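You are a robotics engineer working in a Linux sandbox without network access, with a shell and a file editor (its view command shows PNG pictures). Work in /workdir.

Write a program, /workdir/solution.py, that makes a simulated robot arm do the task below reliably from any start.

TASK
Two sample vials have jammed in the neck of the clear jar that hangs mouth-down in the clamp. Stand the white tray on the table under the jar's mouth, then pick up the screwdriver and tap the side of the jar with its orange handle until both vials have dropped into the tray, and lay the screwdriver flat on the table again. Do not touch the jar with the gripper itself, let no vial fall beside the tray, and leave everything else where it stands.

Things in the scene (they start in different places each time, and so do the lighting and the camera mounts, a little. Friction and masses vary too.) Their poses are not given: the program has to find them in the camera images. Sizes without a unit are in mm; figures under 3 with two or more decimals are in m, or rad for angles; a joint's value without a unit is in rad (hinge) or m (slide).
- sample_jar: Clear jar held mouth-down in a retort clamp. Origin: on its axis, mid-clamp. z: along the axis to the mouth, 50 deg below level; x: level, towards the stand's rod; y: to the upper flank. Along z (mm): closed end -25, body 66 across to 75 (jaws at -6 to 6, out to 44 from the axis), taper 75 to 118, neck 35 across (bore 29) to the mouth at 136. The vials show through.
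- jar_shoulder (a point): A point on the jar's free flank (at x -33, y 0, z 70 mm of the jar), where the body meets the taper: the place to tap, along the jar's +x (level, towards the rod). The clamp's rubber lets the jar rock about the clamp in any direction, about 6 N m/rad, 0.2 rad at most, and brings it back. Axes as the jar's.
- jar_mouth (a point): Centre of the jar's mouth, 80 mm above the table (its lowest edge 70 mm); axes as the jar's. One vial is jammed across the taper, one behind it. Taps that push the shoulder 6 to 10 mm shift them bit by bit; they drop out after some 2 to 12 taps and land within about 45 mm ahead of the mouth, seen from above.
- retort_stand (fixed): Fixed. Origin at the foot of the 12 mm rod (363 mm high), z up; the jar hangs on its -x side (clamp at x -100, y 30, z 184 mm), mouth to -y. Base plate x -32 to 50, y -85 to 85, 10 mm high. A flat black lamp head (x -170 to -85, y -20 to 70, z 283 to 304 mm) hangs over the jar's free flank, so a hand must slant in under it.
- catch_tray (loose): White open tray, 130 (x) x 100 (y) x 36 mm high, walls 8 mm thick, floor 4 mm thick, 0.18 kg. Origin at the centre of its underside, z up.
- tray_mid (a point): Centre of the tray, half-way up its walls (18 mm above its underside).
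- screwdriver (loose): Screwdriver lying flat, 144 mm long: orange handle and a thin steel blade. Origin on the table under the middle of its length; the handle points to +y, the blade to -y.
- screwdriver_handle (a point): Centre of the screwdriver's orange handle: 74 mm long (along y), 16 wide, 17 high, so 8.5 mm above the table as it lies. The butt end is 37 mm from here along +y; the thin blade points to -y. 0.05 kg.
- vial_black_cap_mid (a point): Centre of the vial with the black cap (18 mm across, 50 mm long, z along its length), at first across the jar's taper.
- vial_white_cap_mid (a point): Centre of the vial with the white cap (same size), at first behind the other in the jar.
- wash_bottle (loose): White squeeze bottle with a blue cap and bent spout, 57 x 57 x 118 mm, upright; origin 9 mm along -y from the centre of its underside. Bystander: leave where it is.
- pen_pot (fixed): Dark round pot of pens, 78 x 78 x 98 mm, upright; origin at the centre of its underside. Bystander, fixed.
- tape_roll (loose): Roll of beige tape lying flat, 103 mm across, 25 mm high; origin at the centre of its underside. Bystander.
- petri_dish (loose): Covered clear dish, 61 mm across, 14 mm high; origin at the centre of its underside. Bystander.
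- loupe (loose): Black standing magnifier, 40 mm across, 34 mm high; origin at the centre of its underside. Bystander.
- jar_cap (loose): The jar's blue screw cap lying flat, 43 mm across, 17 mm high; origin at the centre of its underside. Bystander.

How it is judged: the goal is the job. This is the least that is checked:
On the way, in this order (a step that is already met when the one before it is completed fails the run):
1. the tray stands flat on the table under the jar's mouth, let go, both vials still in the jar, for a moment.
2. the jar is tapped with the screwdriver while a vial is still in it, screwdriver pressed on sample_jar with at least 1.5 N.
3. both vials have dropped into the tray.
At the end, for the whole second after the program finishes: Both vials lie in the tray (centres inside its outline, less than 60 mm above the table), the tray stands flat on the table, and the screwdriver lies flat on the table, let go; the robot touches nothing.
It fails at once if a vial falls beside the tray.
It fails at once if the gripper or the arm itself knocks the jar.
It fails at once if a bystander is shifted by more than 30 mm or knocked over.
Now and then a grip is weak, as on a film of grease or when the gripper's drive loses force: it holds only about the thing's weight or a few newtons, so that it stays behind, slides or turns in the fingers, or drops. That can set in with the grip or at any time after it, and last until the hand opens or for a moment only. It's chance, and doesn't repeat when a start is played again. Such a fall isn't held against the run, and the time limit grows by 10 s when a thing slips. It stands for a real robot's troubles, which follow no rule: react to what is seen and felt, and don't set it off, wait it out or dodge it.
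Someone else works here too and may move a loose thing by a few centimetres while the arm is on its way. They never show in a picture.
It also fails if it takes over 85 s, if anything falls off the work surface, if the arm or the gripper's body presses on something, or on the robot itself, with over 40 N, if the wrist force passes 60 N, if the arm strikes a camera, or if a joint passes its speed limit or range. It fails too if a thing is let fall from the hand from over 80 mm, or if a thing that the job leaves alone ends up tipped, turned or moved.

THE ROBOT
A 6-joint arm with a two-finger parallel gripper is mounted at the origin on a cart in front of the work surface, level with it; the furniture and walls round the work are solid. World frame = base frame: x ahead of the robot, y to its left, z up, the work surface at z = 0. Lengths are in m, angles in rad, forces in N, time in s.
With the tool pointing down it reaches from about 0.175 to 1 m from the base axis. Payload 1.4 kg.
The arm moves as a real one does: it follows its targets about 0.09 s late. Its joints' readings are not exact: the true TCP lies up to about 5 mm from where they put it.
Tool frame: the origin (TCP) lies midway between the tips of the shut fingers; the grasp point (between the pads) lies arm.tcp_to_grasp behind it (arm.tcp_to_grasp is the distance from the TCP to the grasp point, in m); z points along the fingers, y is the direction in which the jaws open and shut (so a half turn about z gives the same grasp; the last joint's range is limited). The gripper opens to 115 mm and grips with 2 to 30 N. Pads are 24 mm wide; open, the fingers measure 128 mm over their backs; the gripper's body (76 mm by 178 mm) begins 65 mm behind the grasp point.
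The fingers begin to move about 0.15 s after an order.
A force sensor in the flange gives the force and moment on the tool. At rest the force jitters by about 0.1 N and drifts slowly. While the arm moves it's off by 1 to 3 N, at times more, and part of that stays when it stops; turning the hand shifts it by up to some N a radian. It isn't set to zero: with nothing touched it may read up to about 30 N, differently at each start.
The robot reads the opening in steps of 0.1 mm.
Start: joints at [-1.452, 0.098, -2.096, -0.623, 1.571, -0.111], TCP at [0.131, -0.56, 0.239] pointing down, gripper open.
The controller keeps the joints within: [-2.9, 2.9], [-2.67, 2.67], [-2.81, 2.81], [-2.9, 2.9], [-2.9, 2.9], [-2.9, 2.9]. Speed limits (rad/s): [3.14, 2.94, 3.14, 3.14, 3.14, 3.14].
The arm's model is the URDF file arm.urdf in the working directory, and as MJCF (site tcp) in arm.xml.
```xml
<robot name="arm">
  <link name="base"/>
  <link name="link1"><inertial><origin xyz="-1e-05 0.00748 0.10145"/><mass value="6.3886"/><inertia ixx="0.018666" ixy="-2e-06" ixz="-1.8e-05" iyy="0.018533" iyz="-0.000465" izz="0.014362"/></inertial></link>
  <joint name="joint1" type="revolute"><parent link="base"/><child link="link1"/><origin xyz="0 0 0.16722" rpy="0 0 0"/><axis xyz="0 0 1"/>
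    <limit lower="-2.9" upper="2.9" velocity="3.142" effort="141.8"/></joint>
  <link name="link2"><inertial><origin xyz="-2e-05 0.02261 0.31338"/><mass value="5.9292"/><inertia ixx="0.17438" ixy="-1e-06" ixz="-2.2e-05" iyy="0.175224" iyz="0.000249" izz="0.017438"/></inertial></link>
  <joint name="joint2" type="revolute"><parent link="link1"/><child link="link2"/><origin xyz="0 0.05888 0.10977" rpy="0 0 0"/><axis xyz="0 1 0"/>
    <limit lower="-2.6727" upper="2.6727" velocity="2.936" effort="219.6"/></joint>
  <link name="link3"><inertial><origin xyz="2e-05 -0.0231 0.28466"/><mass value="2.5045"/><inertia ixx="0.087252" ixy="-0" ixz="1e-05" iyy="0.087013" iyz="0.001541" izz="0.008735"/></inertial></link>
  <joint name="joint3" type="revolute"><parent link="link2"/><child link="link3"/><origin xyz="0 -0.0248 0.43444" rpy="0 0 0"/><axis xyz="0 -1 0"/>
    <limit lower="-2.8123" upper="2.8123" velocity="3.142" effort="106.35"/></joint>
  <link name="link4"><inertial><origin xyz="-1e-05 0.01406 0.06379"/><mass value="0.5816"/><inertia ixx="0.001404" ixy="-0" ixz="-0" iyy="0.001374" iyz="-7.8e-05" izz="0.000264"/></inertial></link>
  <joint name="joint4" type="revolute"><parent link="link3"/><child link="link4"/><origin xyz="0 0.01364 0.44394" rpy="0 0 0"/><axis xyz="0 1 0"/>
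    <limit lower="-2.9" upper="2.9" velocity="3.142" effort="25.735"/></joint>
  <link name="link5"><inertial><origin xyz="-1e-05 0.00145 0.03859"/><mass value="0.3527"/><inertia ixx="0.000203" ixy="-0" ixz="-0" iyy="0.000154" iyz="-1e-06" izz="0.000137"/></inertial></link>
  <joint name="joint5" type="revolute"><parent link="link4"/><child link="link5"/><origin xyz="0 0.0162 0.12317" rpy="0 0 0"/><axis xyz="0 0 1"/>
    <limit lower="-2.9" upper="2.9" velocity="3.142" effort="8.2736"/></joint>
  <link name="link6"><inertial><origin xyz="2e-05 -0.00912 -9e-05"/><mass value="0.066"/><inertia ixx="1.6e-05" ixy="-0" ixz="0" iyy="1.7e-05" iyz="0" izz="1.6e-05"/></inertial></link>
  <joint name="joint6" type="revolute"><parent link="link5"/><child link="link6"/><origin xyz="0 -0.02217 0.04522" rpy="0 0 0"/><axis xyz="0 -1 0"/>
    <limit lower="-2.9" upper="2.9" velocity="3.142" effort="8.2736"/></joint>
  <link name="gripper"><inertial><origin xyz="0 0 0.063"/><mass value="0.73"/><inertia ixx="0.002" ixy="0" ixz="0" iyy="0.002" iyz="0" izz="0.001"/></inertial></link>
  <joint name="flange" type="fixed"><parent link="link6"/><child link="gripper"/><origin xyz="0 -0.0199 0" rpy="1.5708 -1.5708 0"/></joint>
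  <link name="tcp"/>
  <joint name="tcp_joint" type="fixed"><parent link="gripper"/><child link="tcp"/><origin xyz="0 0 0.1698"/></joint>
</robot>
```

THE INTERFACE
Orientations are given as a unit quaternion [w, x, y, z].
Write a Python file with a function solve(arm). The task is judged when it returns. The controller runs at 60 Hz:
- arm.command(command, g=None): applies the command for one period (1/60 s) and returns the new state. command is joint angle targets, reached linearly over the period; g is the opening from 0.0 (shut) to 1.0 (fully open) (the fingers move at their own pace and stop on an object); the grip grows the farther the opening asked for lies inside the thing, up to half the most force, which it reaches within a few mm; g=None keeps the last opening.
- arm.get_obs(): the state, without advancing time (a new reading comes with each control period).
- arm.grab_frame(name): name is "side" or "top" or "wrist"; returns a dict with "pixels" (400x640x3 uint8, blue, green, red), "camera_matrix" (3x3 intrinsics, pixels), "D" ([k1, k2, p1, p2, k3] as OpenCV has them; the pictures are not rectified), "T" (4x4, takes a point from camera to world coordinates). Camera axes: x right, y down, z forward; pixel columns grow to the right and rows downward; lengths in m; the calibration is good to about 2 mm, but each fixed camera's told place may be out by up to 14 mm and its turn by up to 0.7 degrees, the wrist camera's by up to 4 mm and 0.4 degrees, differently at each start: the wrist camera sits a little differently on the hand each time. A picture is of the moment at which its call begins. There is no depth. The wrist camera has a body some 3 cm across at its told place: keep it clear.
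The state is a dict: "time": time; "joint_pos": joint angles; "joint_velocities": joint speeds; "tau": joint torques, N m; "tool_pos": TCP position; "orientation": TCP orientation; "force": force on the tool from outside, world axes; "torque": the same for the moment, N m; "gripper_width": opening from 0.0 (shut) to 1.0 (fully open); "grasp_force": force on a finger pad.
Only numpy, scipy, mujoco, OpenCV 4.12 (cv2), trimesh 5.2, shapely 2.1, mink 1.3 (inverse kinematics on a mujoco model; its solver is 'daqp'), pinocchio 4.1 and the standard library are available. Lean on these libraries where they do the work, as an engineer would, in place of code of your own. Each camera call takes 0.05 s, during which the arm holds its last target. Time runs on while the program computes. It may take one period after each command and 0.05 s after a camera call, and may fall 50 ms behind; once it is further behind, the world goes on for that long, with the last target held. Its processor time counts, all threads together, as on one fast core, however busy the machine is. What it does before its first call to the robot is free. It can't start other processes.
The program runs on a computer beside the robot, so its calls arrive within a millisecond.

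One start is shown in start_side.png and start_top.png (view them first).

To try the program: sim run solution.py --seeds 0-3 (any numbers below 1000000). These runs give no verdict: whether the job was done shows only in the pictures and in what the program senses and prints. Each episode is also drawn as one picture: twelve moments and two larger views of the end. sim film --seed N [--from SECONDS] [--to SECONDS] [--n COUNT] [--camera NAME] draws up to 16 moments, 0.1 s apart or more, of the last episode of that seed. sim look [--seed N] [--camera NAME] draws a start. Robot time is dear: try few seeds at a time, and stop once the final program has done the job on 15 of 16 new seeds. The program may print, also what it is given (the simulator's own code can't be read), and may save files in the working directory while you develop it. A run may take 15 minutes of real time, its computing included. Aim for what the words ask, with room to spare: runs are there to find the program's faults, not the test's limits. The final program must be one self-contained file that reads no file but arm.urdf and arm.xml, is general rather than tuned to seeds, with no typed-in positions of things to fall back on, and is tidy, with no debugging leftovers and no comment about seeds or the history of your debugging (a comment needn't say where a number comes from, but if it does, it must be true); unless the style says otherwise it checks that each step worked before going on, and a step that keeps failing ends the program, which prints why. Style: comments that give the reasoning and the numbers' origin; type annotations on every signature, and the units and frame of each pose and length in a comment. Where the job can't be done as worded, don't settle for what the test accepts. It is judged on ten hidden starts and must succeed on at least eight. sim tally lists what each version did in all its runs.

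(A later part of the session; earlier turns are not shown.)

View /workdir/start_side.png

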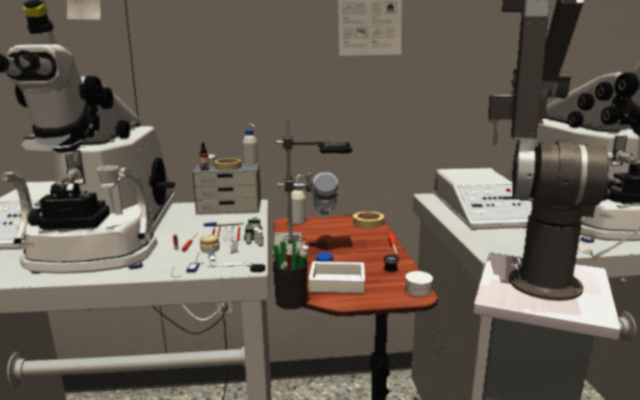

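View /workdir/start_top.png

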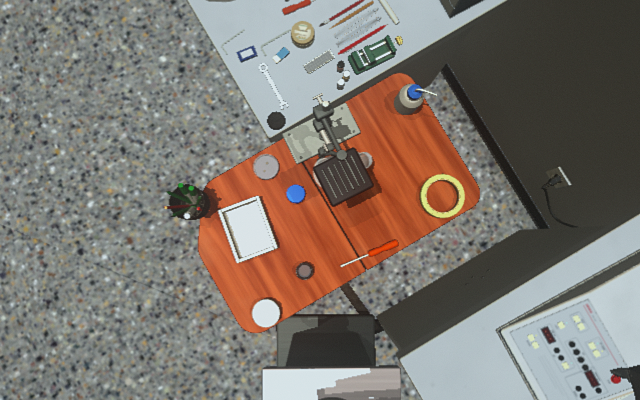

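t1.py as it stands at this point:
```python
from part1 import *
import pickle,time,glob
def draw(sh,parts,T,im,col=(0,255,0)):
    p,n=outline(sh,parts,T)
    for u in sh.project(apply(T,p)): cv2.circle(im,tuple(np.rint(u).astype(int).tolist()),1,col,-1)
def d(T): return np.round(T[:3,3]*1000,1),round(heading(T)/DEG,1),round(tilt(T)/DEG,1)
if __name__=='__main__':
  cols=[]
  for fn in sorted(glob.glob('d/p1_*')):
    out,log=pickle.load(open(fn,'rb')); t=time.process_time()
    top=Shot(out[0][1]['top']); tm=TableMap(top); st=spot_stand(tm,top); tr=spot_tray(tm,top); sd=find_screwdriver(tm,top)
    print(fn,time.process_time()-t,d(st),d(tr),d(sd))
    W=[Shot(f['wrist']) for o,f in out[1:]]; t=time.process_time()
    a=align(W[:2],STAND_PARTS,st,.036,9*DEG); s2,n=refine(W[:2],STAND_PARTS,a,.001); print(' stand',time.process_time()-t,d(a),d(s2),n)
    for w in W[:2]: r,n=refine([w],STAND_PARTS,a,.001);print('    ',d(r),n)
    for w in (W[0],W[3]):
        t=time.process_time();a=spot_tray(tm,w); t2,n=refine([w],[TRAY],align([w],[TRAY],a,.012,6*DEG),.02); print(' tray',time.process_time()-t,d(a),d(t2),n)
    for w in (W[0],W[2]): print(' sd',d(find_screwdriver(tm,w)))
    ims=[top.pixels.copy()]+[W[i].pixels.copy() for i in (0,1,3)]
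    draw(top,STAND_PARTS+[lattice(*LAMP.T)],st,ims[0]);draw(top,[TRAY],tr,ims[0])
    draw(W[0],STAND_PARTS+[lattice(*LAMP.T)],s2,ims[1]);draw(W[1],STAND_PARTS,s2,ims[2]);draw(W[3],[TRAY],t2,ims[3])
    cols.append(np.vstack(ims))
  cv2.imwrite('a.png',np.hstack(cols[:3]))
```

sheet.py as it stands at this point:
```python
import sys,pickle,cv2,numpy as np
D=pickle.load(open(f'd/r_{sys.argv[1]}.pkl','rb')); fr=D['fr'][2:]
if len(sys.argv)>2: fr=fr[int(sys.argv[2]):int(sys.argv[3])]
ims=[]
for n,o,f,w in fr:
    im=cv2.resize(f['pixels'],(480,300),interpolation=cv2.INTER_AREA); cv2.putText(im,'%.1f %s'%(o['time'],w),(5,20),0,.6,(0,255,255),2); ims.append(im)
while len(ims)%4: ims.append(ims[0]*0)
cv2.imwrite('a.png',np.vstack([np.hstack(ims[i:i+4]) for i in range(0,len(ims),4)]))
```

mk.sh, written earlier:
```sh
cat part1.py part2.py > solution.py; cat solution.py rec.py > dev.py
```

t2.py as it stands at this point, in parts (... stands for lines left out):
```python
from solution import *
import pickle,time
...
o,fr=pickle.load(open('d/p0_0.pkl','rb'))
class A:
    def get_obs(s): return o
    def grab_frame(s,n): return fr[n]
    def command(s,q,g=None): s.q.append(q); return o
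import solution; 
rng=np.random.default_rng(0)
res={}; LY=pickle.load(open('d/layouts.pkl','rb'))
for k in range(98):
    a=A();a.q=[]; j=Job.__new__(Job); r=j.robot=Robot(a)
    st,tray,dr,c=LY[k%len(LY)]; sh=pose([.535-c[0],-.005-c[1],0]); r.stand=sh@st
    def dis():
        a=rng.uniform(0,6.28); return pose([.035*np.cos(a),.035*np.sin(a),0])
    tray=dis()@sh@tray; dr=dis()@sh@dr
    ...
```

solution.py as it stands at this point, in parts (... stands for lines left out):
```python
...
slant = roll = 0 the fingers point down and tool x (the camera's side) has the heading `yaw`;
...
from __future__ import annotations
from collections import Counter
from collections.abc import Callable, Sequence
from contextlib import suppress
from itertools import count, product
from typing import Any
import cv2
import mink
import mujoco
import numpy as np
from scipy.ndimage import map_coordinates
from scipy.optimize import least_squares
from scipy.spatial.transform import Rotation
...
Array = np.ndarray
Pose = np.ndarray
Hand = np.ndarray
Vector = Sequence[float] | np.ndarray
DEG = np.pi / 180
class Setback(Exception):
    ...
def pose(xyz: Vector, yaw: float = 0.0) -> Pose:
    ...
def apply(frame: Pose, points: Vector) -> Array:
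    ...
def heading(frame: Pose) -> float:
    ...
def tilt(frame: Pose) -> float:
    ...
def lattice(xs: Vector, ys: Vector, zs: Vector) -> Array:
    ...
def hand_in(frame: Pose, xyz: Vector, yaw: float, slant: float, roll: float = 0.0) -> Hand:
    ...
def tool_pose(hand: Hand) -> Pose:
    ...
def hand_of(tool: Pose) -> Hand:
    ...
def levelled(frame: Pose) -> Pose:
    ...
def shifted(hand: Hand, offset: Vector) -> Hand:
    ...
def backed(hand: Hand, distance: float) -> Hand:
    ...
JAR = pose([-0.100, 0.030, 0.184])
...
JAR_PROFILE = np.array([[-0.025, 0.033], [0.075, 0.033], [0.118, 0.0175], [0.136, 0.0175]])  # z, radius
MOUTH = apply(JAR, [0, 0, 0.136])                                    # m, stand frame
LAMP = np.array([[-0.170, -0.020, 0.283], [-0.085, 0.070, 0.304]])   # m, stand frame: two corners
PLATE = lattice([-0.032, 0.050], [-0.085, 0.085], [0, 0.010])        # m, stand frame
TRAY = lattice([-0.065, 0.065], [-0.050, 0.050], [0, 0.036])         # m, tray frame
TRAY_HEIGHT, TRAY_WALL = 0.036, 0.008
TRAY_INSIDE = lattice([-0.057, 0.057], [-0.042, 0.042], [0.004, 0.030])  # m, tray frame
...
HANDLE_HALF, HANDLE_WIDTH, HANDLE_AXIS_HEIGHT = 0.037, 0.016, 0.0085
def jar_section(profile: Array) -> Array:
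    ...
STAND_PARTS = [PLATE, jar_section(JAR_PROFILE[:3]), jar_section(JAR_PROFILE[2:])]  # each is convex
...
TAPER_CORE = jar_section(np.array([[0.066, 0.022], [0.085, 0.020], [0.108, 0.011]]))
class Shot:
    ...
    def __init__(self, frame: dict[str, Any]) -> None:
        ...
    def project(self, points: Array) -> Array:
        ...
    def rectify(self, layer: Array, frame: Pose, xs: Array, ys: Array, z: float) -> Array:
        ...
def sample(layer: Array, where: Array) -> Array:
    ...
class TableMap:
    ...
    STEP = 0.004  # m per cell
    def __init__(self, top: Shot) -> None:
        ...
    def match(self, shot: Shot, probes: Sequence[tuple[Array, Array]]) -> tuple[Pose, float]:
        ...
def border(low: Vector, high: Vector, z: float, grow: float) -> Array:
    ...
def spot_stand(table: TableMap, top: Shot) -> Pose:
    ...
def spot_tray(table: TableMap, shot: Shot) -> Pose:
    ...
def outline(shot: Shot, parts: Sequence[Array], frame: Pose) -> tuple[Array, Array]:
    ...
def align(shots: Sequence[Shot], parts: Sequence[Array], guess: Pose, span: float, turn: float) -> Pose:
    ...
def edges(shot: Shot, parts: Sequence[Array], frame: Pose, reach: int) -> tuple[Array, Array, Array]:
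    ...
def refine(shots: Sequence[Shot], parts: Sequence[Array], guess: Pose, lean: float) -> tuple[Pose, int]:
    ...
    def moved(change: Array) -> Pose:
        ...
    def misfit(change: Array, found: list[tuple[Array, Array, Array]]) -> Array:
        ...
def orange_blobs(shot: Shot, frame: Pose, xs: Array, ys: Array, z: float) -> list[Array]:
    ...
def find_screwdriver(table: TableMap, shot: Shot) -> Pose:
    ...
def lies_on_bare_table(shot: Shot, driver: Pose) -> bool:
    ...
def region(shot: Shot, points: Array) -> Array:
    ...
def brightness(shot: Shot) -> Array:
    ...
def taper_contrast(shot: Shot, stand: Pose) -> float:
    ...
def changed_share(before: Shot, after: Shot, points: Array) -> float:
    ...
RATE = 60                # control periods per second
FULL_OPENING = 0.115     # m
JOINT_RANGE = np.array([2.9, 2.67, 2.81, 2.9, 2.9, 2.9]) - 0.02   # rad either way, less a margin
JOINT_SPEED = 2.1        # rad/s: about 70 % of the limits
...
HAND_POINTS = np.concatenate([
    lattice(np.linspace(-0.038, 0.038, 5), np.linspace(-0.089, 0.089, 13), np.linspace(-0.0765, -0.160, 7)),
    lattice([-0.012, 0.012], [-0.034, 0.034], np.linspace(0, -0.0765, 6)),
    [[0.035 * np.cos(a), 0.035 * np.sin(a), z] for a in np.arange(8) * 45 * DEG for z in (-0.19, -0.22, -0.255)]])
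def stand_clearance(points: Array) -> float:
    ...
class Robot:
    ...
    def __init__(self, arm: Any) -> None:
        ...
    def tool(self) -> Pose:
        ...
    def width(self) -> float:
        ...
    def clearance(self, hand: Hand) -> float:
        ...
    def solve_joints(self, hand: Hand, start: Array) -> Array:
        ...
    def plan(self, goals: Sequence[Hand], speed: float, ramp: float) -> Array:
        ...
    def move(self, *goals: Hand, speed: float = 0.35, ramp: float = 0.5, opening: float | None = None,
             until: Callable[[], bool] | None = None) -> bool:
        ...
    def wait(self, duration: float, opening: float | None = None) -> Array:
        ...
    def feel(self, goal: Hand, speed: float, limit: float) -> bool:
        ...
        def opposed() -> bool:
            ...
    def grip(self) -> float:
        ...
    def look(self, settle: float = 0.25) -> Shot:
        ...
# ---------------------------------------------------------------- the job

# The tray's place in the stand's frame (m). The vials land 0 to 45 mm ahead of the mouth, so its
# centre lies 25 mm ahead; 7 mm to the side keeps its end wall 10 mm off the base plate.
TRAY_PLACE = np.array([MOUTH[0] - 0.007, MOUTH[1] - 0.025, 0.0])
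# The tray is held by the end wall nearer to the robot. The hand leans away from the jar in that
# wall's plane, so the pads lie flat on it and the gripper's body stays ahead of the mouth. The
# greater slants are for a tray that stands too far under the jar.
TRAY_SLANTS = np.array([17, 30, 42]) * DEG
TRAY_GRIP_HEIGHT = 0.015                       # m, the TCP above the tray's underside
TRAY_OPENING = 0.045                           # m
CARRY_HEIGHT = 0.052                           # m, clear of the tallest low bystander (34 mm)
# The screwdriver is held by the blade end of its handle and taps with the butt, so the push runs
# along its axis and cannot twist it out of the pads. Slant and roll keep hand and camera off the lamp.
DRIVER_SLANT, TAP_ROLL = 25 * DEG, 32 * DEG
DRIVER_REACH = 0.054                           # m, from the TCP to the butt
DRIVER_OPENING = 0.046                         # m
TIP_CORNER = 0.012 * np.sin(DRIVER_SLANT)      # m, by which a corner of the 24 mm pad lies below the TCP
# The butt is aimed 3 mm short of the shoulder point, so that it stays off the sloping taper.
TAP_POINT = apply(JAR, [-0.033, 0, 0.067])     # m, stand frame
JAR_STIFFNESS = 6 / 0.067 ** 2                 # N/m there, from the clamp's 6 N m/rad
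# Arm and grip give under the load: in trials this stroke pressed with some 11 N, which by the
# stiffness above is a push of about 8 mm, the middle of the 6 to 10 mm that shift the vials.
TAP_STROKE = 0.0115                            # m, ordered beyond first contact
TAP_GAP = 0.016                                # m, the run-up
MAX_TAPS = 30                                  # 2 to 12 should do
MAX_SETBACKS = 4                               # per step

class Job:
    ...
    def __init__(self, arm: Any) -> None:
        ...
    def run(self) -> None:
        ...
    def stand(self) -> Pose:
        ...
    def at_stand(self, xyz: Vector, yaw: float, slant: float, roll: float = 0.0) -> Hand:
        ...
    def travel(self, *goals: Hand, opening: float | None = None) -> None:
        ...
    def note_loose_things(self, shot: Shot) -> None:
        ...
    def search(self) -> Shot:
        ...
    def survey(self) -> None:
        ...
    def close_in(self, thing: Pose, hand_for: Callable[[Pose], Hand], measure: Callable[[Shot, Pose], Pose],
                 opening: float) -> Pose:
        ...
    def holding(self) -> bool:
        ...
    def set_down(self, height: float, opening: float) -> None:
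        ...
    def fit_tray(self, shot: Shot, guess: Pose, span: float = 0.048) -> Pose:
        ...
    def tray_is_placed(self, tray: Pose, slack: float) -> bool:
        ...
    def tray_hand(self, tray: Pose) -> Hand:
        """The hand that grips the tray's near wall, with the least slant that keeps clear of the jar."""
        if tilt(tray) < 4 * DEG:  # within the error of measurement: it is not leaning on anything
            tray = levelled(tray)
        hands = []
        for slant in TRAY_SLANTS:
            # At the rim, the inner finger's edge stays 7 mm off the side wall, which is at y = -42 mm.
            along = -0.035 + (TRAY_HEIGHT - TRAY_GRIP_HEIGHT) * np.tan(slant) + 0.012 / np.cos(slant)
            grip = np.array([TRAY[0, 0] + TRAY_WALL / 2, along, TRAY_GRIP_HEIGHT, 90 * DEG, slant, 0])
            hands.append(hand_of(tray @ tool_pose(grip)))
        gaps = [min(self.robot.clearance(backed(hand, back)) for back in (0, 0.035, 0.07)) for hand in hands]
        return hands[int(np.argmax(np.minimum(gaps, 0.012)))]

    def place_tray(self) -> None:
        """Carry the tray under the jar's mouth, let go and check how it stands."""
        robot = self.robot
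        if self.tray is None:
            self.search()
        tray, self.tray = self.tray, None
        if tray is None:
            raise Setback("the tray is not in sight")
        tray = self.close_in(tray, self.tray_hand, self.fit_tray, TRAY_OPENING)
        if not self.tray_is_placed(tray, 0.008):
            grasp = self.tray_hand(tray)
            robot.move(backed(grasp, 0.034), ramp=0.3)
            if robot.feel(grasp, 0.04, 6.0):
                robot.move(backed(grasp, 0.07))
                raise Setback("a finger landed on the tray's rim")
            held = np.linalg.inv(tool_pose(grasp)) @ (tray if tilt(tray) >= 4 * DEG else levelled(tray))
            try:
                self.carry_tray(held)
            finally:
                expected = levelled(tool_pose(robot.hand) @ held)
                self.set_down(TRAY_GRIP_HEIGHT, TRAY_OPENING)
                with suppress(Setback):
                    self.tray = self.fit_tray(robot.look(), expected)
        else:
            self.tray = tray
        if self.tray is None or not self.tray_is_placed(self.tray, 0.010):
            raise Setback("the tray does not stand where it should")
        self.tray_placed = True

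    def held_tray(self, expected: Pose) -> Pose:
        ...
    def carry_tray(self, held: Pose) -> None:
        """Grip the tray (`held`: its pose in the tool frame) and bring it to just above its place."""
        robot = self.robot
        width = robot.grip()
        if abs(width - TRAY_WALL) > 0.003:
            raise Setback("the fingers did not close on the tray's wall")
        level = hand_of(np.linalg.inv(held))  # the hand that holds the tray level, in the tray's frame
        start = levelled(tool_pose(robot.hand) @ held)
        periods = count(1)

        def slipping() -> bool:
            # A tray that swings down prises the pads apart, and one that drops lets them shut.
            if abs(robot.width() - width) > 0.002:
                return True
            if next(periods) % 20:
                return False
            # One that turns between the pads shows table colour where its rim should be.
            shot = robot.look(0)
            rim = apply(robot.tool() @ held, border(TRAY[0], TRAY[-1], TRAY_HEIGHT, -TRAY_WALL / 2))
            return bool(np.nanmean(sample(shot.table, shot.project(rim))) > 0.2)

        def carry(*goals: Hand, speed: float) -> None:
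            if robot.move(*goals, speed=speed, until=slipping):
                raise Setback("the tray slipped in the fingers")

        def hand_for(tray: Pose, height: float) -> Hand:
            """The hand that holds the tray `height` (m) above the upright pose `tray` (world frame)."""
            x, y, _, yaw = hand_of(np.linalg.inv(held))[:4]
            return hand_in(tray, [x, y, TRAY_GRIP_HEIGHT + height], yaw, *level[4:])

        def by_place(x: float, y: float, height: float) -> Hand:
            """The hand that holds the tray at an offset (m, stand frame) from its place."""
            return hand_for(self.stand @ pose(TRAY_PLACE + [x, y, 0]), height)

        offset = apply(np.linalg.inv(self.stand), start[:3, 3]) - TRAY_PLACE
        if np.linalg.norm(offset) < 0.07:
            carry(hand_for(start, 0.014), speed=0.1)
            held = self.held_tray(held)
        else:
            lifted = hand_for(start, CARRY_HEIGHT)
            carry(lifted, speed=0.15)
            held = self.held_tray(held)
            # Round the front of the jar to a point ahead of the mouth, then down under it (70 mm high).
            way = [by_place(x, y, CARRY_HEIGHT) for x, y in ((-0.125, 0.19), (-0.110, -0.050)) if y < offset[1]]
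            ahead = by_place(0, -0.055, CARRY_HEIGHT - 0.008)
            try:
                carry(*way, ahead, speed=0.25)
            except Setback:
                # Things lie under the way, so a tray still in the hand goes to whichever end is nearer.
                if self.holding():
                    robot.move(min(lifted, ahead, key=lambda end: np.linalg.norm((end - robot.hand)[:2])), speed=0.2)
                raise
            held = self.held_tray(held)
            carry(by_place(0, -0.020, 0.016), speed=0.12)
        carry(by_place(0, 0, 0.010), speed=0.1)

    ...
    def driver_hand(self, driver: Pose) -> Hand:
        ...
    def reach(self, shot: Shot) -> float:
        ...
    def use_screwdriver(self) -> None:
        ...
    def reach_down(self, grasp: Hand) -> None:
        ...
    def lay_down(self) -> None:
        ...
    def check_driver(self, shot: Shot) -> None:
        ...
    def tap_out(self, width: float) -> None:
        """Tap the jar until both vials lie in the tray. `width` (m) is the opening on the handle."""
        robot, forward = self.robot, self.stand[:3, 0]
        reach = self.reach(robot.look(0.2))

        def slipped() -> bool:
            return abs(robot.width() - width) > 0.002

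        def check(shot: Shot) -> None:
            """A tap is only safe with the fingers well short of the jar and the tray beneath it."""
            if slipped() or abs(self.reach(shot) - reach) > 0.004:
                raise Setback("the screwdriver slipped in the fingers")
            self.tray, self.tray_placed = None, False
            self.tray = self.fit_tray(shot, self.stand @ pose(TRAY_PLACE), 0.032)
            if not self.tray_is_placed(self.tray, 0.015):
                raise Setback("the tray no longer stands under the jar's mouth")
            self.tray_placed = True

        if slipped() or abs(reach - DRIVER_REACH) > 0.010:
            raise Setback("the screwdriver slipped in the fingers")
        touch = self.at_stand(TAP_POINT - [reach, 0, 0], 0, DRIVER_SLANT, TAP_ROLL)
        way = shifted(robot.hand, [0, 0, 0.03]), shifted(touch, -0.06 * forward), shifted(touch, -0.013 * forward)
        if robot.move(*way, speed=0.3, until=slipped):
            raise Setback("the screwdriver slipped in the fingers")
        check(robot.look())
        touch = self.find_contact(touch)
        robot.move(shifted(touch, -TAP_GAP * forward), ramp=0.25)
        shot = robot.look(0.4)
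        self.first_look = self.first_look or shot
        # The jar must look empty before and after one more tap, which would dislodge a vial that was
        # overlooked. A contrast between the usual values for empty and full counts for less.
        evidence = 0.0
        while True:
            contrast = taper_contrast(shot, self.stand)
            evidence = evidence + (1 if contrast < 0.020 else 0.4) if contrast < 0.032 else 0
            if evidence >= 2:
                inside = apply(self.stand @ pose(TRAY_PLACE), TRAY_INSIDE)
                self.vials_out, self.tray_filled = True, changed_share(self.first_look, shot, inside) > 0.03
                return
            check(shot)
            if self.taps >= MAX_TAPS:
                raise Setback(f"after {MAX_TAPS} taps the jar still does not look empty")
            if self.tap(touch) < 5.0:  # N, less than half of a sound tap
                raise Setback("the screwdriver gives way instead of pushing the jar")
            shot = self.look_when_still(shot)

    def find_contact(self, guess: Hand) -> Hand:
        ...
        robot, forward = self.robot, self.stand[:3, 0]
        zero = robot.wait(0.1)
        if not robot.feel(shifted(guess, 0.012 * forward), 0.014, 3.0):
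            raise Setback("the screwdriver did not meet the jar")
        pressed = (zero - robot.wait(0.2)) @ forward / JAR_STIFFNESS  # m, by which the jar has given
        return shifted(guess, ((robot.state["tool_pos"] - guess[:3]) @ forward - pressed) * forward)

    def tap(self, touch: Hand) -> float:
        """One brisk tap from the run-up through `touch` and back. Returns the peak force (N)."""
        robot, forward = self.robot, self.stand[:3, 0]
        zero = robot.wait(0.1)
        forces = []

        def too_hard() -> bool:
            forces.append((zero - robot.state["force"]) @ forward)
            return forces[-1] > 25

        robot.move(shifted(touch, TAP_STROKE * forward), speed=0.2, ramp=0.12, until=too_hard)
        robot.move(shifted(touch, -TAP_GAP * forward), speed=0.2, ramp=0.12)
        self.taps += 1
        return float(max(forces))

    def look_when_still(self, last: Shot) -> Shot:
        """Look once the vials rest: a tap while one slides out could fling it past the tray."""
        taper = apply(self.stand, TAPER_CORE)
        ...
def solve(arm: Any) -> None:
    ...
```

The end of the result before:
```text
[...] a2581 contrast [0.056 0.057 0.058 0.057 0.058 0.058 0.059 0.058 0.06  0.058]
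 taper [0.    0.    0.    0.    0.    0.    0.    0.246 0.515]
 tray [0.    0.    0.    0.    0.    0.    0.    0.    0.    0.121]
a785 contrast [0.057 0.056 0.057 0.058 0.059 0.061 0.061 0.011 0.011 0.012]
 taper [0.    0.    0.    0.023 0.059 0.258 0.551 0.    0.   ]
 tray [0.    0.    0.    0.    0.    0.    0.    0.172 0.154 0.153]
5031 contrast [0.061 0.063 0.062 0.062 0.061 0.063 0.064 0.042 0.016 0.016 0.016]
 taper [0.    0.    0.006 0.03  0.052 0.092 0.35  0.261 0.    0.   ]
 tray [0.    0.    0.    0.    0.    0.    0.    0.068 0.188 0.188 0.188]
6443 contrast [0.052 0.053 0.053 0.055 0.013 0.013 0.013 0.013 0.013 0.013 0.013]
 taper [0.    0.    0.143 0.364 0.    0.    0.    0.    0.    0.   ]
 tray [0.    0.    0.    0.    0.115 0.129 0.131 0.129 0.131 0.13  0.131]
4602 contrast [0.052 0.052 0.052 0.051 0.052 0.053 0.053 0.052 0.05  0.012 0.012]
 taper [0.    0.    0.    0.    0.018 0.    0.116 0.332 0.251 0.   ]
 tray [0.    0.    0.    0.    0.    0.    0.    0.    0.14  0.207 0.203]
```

```bash
cd /workdir; sim run dev.py --seeds 12,28,34,44
```

```text
seed 12: ran (84.68 s, 0.28 s of it while the program computed)
  peaks (forces smoothed over 0.04 s; joint_speed as a share of its limit): {'wrist_N': 26.14, 'joint_speed': 0.66}
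  printed:
    tag 4839
    Setback at 34 s: the screwdriver gives way instead of pushing the jar.
    Setback at 50 s: the screwdriver gives way instead of pushing the jar.
    Setback at 67 s: the screwdriver gives way instead of pushing the jar.
    Giving up: the screwdriver slipped in the fingers.
    survey@0.0 place_tray@4.1 carry_tray@8.2 set_down@14.5 use_screwdriver@16.9 tap_out@23.8 lay_down@29.3 set_down@31.1 use_screwdriver@34.4 tap_out@39.7 lay_down@45.2 set_down@47.0 use_screwdriver@50.3 tap_out@55.6 lay_down@62.2 set_down@63.9 use_screwdriver@67.2 tap_out@72.5 lay_down@77.8 set_down@79.5
seed 28: stopped at 85.00 s: out of time (85.0 s, 0.28 s of it while the program computed)
  peaks (forces smoothed over 0.04 s; joint_speed as a share of its limit): {'wrist_N': 22.32, 'joint_speed': 0.66}
  printed:
    tag 2044
    Setback at 35 s: the screwdriver gives way instead of pushing the jar.
    Setback at 53 s: the screwdriver gives way instead of pushing the jar.
    Setback at 70 s: the screwdriver gives way instead of pushing the jar.
    survey@0.0 place_tray@4.2 carry_tray@8.3 set_down@14.5 use_screwdriver@16.9 tap_out@23.8 lay_down@30.3 set_down@31.9 use_screwdriver@35.2 tap_out@40.6 lay_down@48.0 set_down@49.7 use_screwdriver@53.0 tap_out@58.3 lay_down@64.8 set_down@66.4 use_screwdriver@69.7 tap_out@75.0 lay_down@85.0
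seed 34: ran (8.82 s, 0.44 s of it while the program computed)
  peaks (forces smoothed over 0.04 s; joint_speed as a share of its limit): {'wrist_N': 1.47, 'joint_speed': 0.49}
  printed:
    tag 4508
    Setback at 4 s: the hand has no free way past the jar and the lamp.
    Setback at 6 s: the hand has no free way past the jar and the lamp.
    Setback at 6 s: the hand has no free way past the jar and the lamp.
    Giving up: the hand has no free way past the jar and the lamp.
    survey@0.0 place_tray@4.1 place_tray@4.1 search@4.1 place_tray@5.6 search@5.6 place_tray@6.5 search@6.5
seed 44: stopped at 85.00 s: out of time (85.0 s, 0.23 s of it while the program computed)
  peaks (forces smoothed over 0.04 s; joint_speed as a share of its limit): {'wrist_N': 17.45, 'joint_speed': 0.67}
  printed:
    tag 54
    Setback at 39 s: the screwdriver gives way instead of pushing the jar.
    Setback at 57 s: the screwdriver gives way instead of pushing the jar.
    Setback at 74 s: the screwdriver gives way instead of pushing the jar.
    survey@0.0 place_tray@4.2 carry_tray@9.3 set_down@16.7 use_screwdriver@19.1 tap_out@26.3 lay_down@33.4 set_down@35.5 use_screwdriver@38.8 tap_out@44.2 lay_down@51.3 set_down@53.4 use_screwdriver@56.5 tap_out@62.0 lay_down@69.0 set_down@71.1 use_screwdriver@74.3 tap_out@79.7 lay_down@85.0
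seed 12 drawn, picture: /workdir/pics/film_16_12.png
seed 28 drawn, picture: /workdir/pics/film_16_28.png
seed 34 drawn, picture: /workdir/pics/film_16_34.png
seed 44 drawn, picture: /workdir/pics/film_16_44.png
4 run
```

```bash
cd /workdir; cat > t6.py <<'E'
from solution import *
import pickle
from t1 import d
np.set_printoptions(precision=3,suppress=True,linewidth=170)
o,fr=pickle.load(open('d/p0_0.pkl','rb'))
class A:
    def get_obs(s): return o
    def grab_frame(s,n): return fr[n]
D=pickle.load(open('d/r_4508.pkl','rb')); S=D['stand']; top=Shot(D['fr'][1][2]); tm=TableMap(top)
j=Job.__new__(Job); r=j.robot=Robot(A()); r.stand=S
sh=Shot(D['fr'][-1][2]); tr=j.fit_tray(sh,spot_tray(tm,sh)); print(d(S),d(tr),d(np.linalg.inv(S)@tr),d(spot_stand(tm,top)))
h=j.tray_hand(tr); print(h)
for b in (0,.03,.055,.07):
    P=apply(np.linalg.inv(S)@tool_pose(backed(h,b)),r.body); c=[stand_clearance(p[None]) for p in P]; print(b,min(c),P[np.argmin(c)],r.body[np.argmin(c)])
cv2.imwrite('b.png',sh.pixels)
D=pickle.load(open('d/r_4839.pkl','rb')); S=D['stand']
for n,o_,f,w in D['fr'][2:]:
    if w in('tap_out','lay_down','look_when_still'):
        r.state=o_; print(round(o_['time'],1),w,j.reach(Shot(f)),r.width())
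for o_ in D['log']:
    t=o_['time']
    if 28.7<t<29.4 or 77.0<t<77.9: print(round(t,2),(o_['tool_pos']-S[:3,3])@S[:3,:3]*1000,o_['force']@S[:3,:3],round(o_['gripper_width']*115,1),round(o_['grasp_force'],1))
E
python t6.py | awk 'NR<30 || NR%2'; python sheet.py 4839 8 60
```

View /workdir/b.png

View /workdir/a.png

```text
(array([687.2,  24.6,   0. ]), 19.0, 0.0) (array([472. , 148.3,  -2.4]), 40.1, 0.4) (array([-163.1,  187.1,   -2.4]), 21.1, 0.4) (array([684.,  12.,   0.]), 18.0, 0.0)
[0.436 0.097 0.015 2.271 0.297 0.   ]
0 0.03137811775570404 [-0.156  0.067  0.252] [-0.025  0.025 -0.255]
0.03 0.0026889750768129272 [-0.153  0.059  0.28 ] [-0.025  0.025 -0.255]
0.055 0.0 [-0.17   0.034  0.301] [-0.035  0.    -0.255]
0.07 0.0 [-0.152  0.058  0.285] [-0.025  0.025 -0.22 ]
24.0 tap_out 0.0545 0.01687632493483927
26.0 tap_out 0.0545 0.01687632493483927
28.6 tap_out 0.0545 0.01687632493483927
29.4 lay_down 0.0545 0.01687632493483927
34.4 lay_down 0.0615 0.04606094700260643
39.9 tap_out 0.0545 0.01687632493483927
41.8 tap_out 0.0545 0.01687632493483927
44.6 tap_out 0.0545 0.01687632493483927
45.4 lay_down 0.0545 0.01687632493483927
50.3 lay_down 0.0615 0.04606094700260643
55.8 tap_out 0.0545 0.01687632493483927
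57.7 tap_out 0.0545 0.01687632493483927
60.4 tap_out 0.0545 0.01687632493483927
61.5 look_when_still 0.054 0.01687632493483927
62.3 lay_down 0.054 0.01687632493483927
67.2 lay_down 0.0615 0.04606094700260643
72.8 tap_out 0.0545 0.01687632493483927
74.7 tap_out 0.0545 0.01687632493483927
77.8 tap_out 0.0485 0.01687632493483927
78.0 lay_down 0.0485 0.01687632493483927
83.2 lay_down 0.057 0.04606094700260643
28.72 [-201.837  -13.559  133.056] [ 4.492  5.549 -2.41 ] 16.9 15.0
28.73 [-201.837  -13.56   133.055] [ 4.499  5.421 -2.436] 16.9 15.0
28.77 [-201.836  -13.56   133.056] [ 4.509  5.547 -2.366] 16.9 15.0
28.8 [-201.839  -13.557  133.051] [ 4.772  5.492 -2.137] 16.9 15.0
28.83 [-201.873  -13.539  133.024] [ 4.794  5.59  -2.405] 16.9 15.0
28.87 [-201.921  -13.514  132.985] [ 4.69   5.706 -2.455] 16.9 15.0
28.9 [-201.898  -13.42   132.875] [ 4.09   5.565 -1.958] 16.9 15.0
28.93 [-201.31   -13.075  132.598] [ 3.044  5.186 -2.662] 16.9 15.0
28.97 [-199.116  -12.618  132.354] [ 2.933  5.864 -2.692] 16.9 15.0
29.0 [-194.831  -12.341  132.325] [ 2.766  5.443 -2.26 ] 16.9 15.0
29.03 [-188.921  -12.407  132.514] [ 3.24   5.861 -1.42 ] 16.9 15.0
29.07 [-182.938  -13.108  132.275] [ 0.037  3.379 -3.647] 16.9 15.0
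29.1 [-178.556  -14.086  131.181] [-6.226  1.489 -6.249] 16.9 15.0
29.13 [-176.179  -14.336  130.069] [-9.064  1.671 -4.786] 16.9 15.0
29.17 [-175.571  -14.128  129.316] [-9.311  2.66  -2.765] 16.9 15.0
29.2 [-176.566  -13.604  128.984] [-7.056  2.249 -1.239] 16.9 15.0
29.23 [-179.124  -13.083  129.228] [-2.126  5.678  0.271] 16.9 15.0
29.27 [-183.399  -12.91   129.649] [ 5.272  4.922 -1.646] 16.9 15.0
29.3 [-189.046  -12.853  129.935] [ 5.497  5.313 -2.502] 16.9 15.0
29.33 [-194.855  -12.533  130.332] [ 3.842  5.24  -2.919] 16.9 15.0
29.37 [-199.679  -12.014  130.714] [ 3.098  5.593 -2.676] 16.9 15.0
77.02 [-177.826  -12.795  131.971] [ 0.589  4.099 -2.149] 16.9 15.0
77.05 [-177.967  -12.689  131.984] [ 0.782  4.011 -2.376] 16.9 15.0
77.08 [-178.035  -12.658  132.035] [ 0.675  3.808 -2.712] 16.9 15.0
77.12 [-178.057  -12.654  132.104] [ 0.857  3.801 -3.   ] 16.9 15.0
77.15 [-178.067  -12.669  132.171] [ 0.896  4.119 -3.126] 16.9 15.0
77.18 [-178.118  -12.725  132.237] [ 0.734  4.247 -2.954] 16.9 15.0
77.22 [-178.378  -12.802  132.36 ] [ 1.912  4.289 -3.359] 16.9 15.0
77.25 [-179.196  -12.845  132.638] [ 4.291  5.335 -2.375] 16.9 15.0
77.28 [-181.081  -12.98   132.876] [ 5.672  5.644 -3.387] 16.9 15.0
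77.32 [-184.237  -13.17   132.95 ] [ 4.765  5.917 -2.478] 16.9 15.0
77.35 [-188.262  -13.122  132.951] [ 4.45   5.145 -2.438] 16.9 15.0
77.38 [-192.362  -12.807  132.888] [ 3.615  5.747 -2.605] 16.9 15.0
77.42 [-195.699  -12.362  132.812] [ 3.258  6.26  -3.054] 16.9 15.0
77.45 [-197.715  -12.044  132.877] [ 3.454  5.963 -2.66 ] 16.9 15.0
77.48 [-198.393  -12.026  133.117] [ 3.991  6.107 -3.238] 16.9 15.0
77.52 [-198.141  -12.269  133.421] [ 4.633  5.781 -2.911] 16.9 15.0
77.55 [-197.552  -12.601  133.697] [ 4.297  5.535 -2.801] 16.9 15.0
77.58 [-196.844  -13.001  133.95 ] [ 4.245  5.479 -2.862] 16.9 15.0
77.62 [-196.253  -13.334  134.069] [ 4.689  5.407 -2.457] 16.9 15.0
77.65 [-195.896  -13.536  134.021] [ 4.471  5.513 -2.343] 16.9 15.0
77.68 [-195.771  -13.607  133.839] [ 4.176  5.604 -2.748] 16.9 15.0
77.72 [-195.825  -13.576  133.58 ] [ 4.157  5.902 -2.403] 16.9 15.0
77.75 [-195.895  -13.539  133.358] [ 4.158  5.873 -2.488] 16.9 15.0
77.78 [-195.94   -13.51   133.216] [ 3.952  5.521 -2.824] 16.9 15.0
77.87 [-195.97   -13.493  133.093] [ 4.144  5.586 -2.52 ] 16.9 15.0
```

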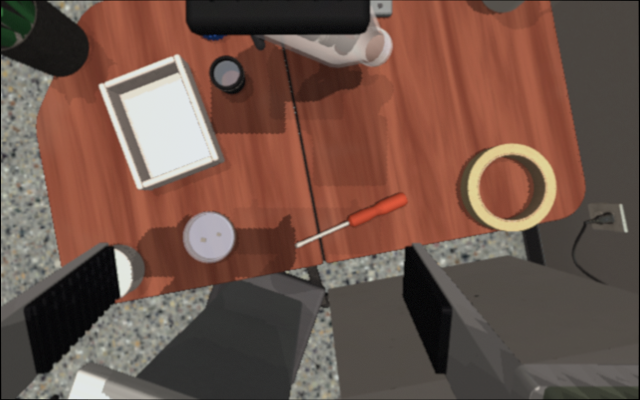

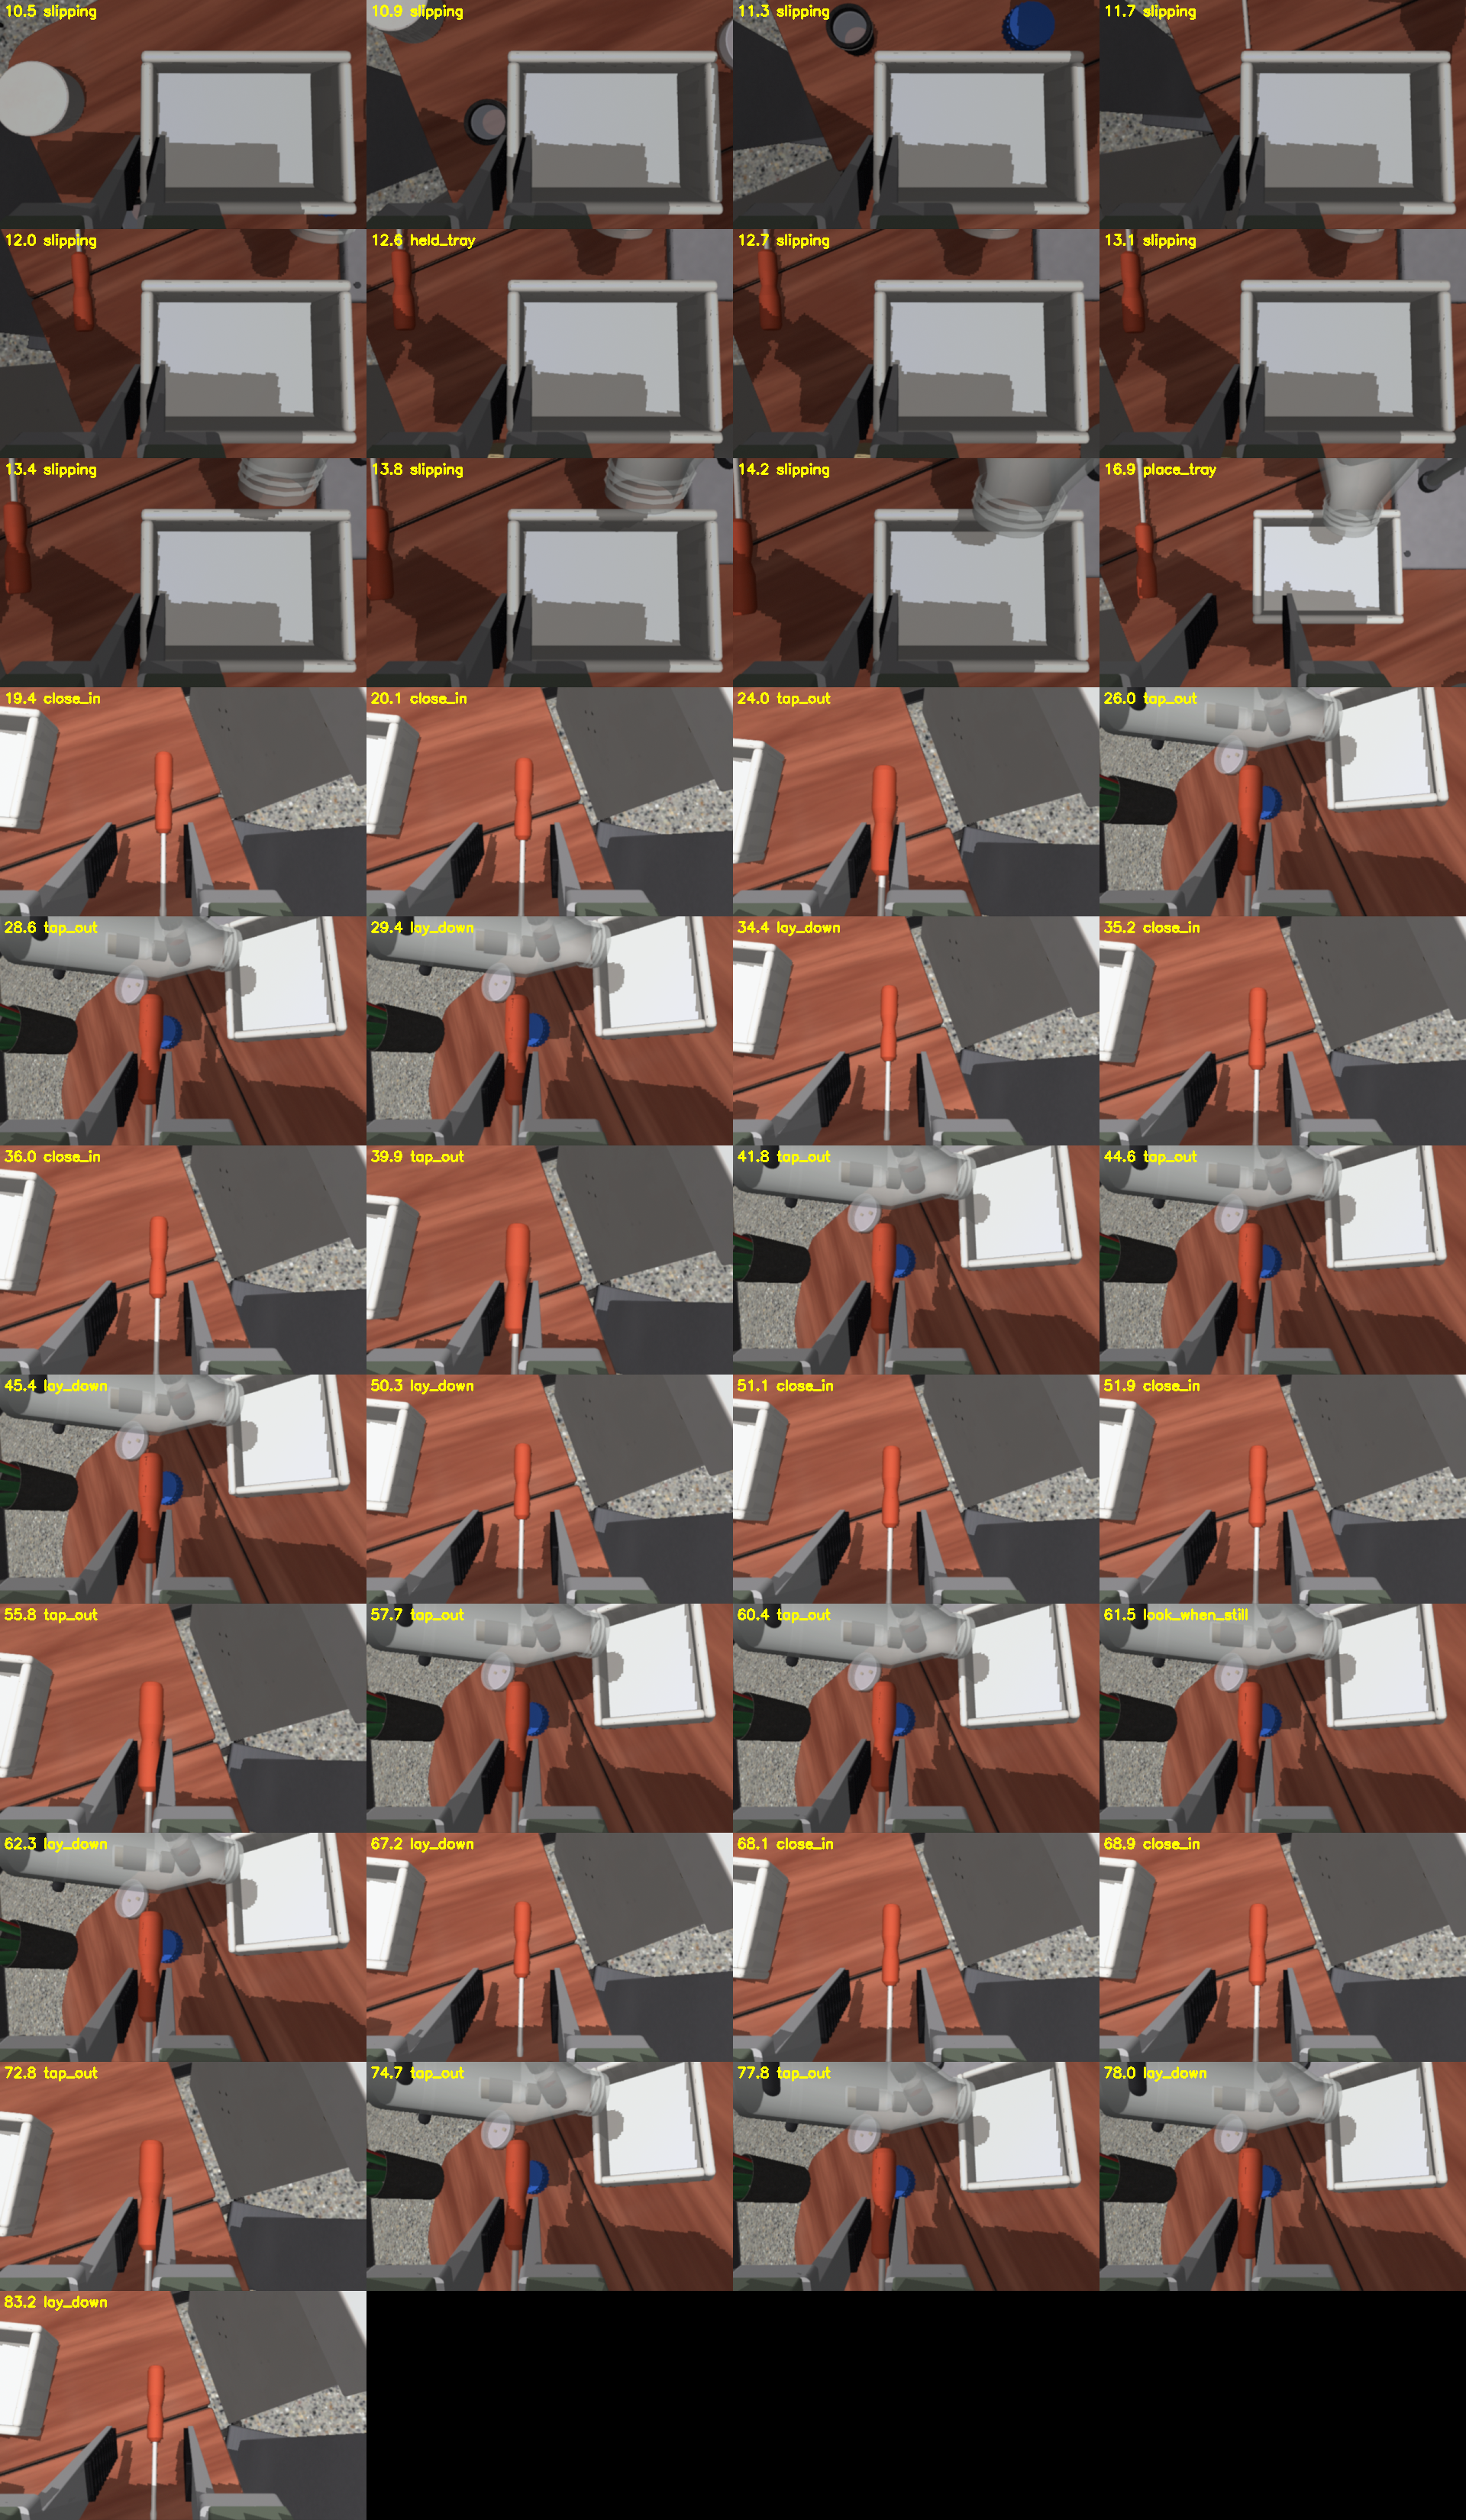

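```bash
cd /workdir; python - <<'E'
s=open('part2.py').read()
s=s.replace('''# greater slants are for a tray that stands too far under the jar.
TRAY_SLANTS = np.array([17, 30, 42]) * DEG''','''# greater slants are for a tray that stands too far under the jar, and the upright grip for one
# that is turned so that a leaning wrist would meet the lamp.
TRAY_SLANTS = np.array([17, 30, 42, 0]) * DEG''')
s=s.replace("with the least slant that keeps clear of the jar","with the first slant that keeps clear of the stand")
s=s.replace('''        gaps = [min(self.robot.clearance(backed(hand, back)) for back in (0, 0.035, 0.07)) for hand in hands]
        return hands[int(np.argmax(np.minimum(gaps, 0.012)))]''','''        gaps = [min(self.robot.clearance(backed(hand, back)) for back in (0, 0.035, 0.07)) for hand in hands]
        return hands[int(np.argmax(np.minimum(gaps, 0.014)))]''')
s=s.replace('''        offset = apply(np.linalg.inv(self.stand), start[:3, 3]) - TRAY_PLACE
''','''        # An upright hand cannot get in by the mouth: it stops short, and a second grip does the rest.
        short = 0.0 if level[4] > 5 * DEG else -0.030
        offset = apply(np.linalg.inv(self.stand), start[:3, 3]) - TRAY_PLACE
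''')
s=s.replace("carry(by_place(0, -0.020, 0.016), speed=0.12)\n        carry(by_place(0, 0, 0.010), speed=0.1)","carry(by_place(0, min(short, -0.020), 0.016), speed=0.12)\n        carry(by_place(0, short, 0.010), speed=0.1)")
s=s.replace("the tray does not stand where it should","the tray does not yet stand where it should")
s=s.replace('''        robot.move(shifted(touch, TAP_STROKE * forward), speed=0.2, ramp=0.12, until=too_hard)
        robot.move(shifted(touch, -TAP_GAP * forward), speed=0.2, ramp=0.12)
''','''        robot.move(shifted(touch, stroke * forward), speed=0.2, ramp=0.12, until=record)
        robot.move(shifted(touch, -TAP_GAP * forward), speed=0.2, ramp=0.12, until=record)  # the lag puts the peak here
''').replace('''        def too_hard() -> bool:
            forces.append((zero - robot.state["force"]) @ forward)
            return forces[-1] > 25
''','''        def record() -> bool:
            forces.append((zero - robot.state["force"]) @ forward)
            return False
''').replace('''    def tap(self, touch: Hand) -> float:
        """One brisk tap from the run-up through `touch` and back. Returns the peak force (N)."""''','''    def tap(self, touch: Hand, stroke: float) -> float:
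        """One brisk tap, ordered `stroke` (m) beyond `touch`, and back. Returns the peak force (N)."""''')
s=s.replace('''            if self.tap(touch) < 5.0:  # N, less than half of a sound tap
                raise Setback("the screwdriver gives way instead of pushing the jar")
''','''            push = self.tap(touch, stroke) / JAR_STIFFNESS
            if push < TAP_PUSH / 2:
                raise Setback("the screwdriver gives way instead of pushing the jar")
            stroke = np.clip(stroke + 0.4 * (TAP_PUSH - push), TAP_PUSH, TAP_PUSH + 0.004)
''').replace("        evidence = 0.0\n","        evidence, stroke = 0.0, TAP_PUSH + 0.002\n")
a=s.index("# Arm and grip give");b=s.index("TAP_GAP =")
s=s[:a]+'''# Pushes of 6 to 10 mm shift the vials. Arm and grip give by 2 mm or so under the load, so the push
# is judged from the force and the ordered stroke is adjusted from tap to tap.
TAP_PUSH = 0.0088                              # m
'''+s[b:]
open('part2.py','w').write(s)
E
sh mk.sh
cat > t7.py <<'E'
# kinematic dry run of the real Job with perfect perception
import solution as S, pickle, sys, io, contextlib
from solution import *
o0,fr=pickle.load(open('d/p0_0.pkl','rb')); LY=pickle.load(open('d/layouts.pkl','rb'))
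C=mink.Configuration(mujoco.MjModel.from_xml_path('arm.xml'))
class A:
    def __init__(s,st,tr,dr): s.st,s.tr,s.dr=st,tr,dr; s.t=0; s.g=1; s.w=.115; s.held=None; s.q=o0['joint_pos']; s.minc=1; s.j4=1
    def get_obs(s): return o0
    def grab_frame(s,n): return fr[n]
    def command(s,q,g=None):
        s.t+=1/60; C.update(q); T=s.T=C.get_transform_frame_to_world('tcp','site').as_matrix()
        s.j4=min(s.j4,np.hypot(*C.data.body('link4').xpos[:2]))
        if g is not None:
            if g==0 and not s.held:
                n='tr' if np.linalg.norm(apply(s.tr,[-.061,-.02,0])-T[:3,3])<.04 else 'dr'; s.held=(n,np.linalg.inv(T)@getattr(s,n)); s.w=.008 if n=='tr' else .0168
            elif g>0:
                if s.held and s.held[0]=='tr': s.tr=levelled(s.tr)
                s.held=None; s.w=g*.115
        F=np.zeros(3)
        if s.held:
            setattr(s,s.held[0],T@s.held[1]); b=apply(np.linalg.inv(s.st)@s.dr,[.037,0,0])
            if s.held[0]=='dr' and b[2]>.11: F-=max(0,b[0]+.133)*1100*s.st[:3,0]
            F[2]+=max(0,(.015 if s.held[0]=='tr' else .005)-T[2,3])*8000
        else: F[2]+=max(0,.005-T[2,3])*8000
        return dict(time=s.t,tool_pos=T[:3,3],orientation=np.roll(Rotation.from_matrix(T[:3,:3]).as_quat(),1),force=F,gripper_width=s.w/.115)
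class Sh:
    table=None
    def project(s,p): return p
def look(r,settle=.25): r.wait(settle+.05); return Sh()
Robot.look=look; S.Shot=lambda f:Sh(); S.TableMap=lambda t:None; S.sample=lambda *a:np.zeros(2)
S.align=lambda sh,p,g,*a:g; S.refine=lambda sh,p,g,*_:((a.st if len(p)>1 else a.tr),99)
S.spot_stand=lambda *_:a.st; S.spot_tray=lambda *_:a.tr; S.find_screwdriver=lambda *_:pose([*a.dr[:2,3],.0085],heading(a.dr)); S.lies_on_bare_table=lambda *_:True
S.taper_contrast=lambda *_:.05 if j.taps<2 else .01; S.changed_share=lambda *_:.05; Job.reach=lambda *_:.054
rng=np.random.default_rng(int(sys.argv[1])); bad=0
for k in range(49):
    st,tray,dr,c=LY[k]; sh=pose([.535-c[0],-.005-c[1],0])
    def dis():
        an=rng.uniform(0,6.28); r=.035*(int(sys.argv[1])>0); return pose([r*np.cos(an),r*np.sin(an),0],0)
    a=A(sh@st,dis()@sh@tray@pose([0,0,0],rng.uniform(-.15,.15)),dis()@sh@dr); out=io.StringIO()
    with contextlib.redirect_stdout(out):
        try: j=Job(a); j.run()
        except Setback as e: print('FAIL',e)
    if len(out.getvalue().splitlines())>1 or a.j4<.15: print(k+2,round(a.t),round(a.j4,3),out.getvalue().replace('\n',' | ')[:230])
E
for i in 0 1 2 3; do python t7.py $i > o$i.txt 2>&1 & done; wait; tail -n 30 o?.txt
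```

```text
==> o0.txt <==
34 45 0.2 Setback at 17 s: the tray does not yet stand where it should. | Done after 3 taps: the jar is empty, the tray filled and the screwdriver laid down. | 

==> o1.txt <==
3 46 0.173 Setback at 17 s: the tray does not yet stand where it should. | Done after 3 taps: the jar is empty, the tray filled and the screwdriver laid down. | 
5 45 0.183 Setback at 17 s: the tray does not yet stand where it should. | Done after 3 taps: the jar is empty, the tray filled and the screwdriver laid down. | 
10 45 0.154 Setback at 17 s: the tray does not yet stand where it should. | Done after 3 taps: the jar is empty, the tray filled and the screwdriver laid down. | 
30 45 0.211 Setback at 17 s: the tray does not yet stand where it should. | Done after 3 taps: the jar is empty, the tray filled and the screwdriver laid down. | 
34 45 0.177 Setback at 17 s: the tray does not yet stand where it should. | Done after 3 taps: the jar is empty, the tray filled and the screwdriver laid down. | 
46 46 0.216 Setback at 17 s: the tray does not yet stand where it should. | Done after 3 taps: the jar is empty, the tray filled and the screwdriver laid down. | 

==> o2.txt <==
3 42 0.197 Setback at 15 s: the hand would come too close to the jar or the lamp. | Setback at 24 s: the hand would come too close to the jar or the lamp. | Setback at 33 s: the hand would come too close to the jar or the lamp. | FAIL the ha
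30 46 0.2 Setback at 18 s: the tray does not yet stand where it should. | Done after 3 taps: the jar is empty, the tray filled and the screwdriver laid down. | 

==> o3.txt <==
30 46 0.207 Setback at 17 s: the tray does not yet stand where it should. | Done after 3 taps: the jar is empty, the tray filled and the screwdriver laid down. | 
50 46 0.223 Setback at 17 s: the tray does not yet stand where it should. | Done after 3 taps: the jar is empty, the tray filled and the screwdriver laid down. |
```

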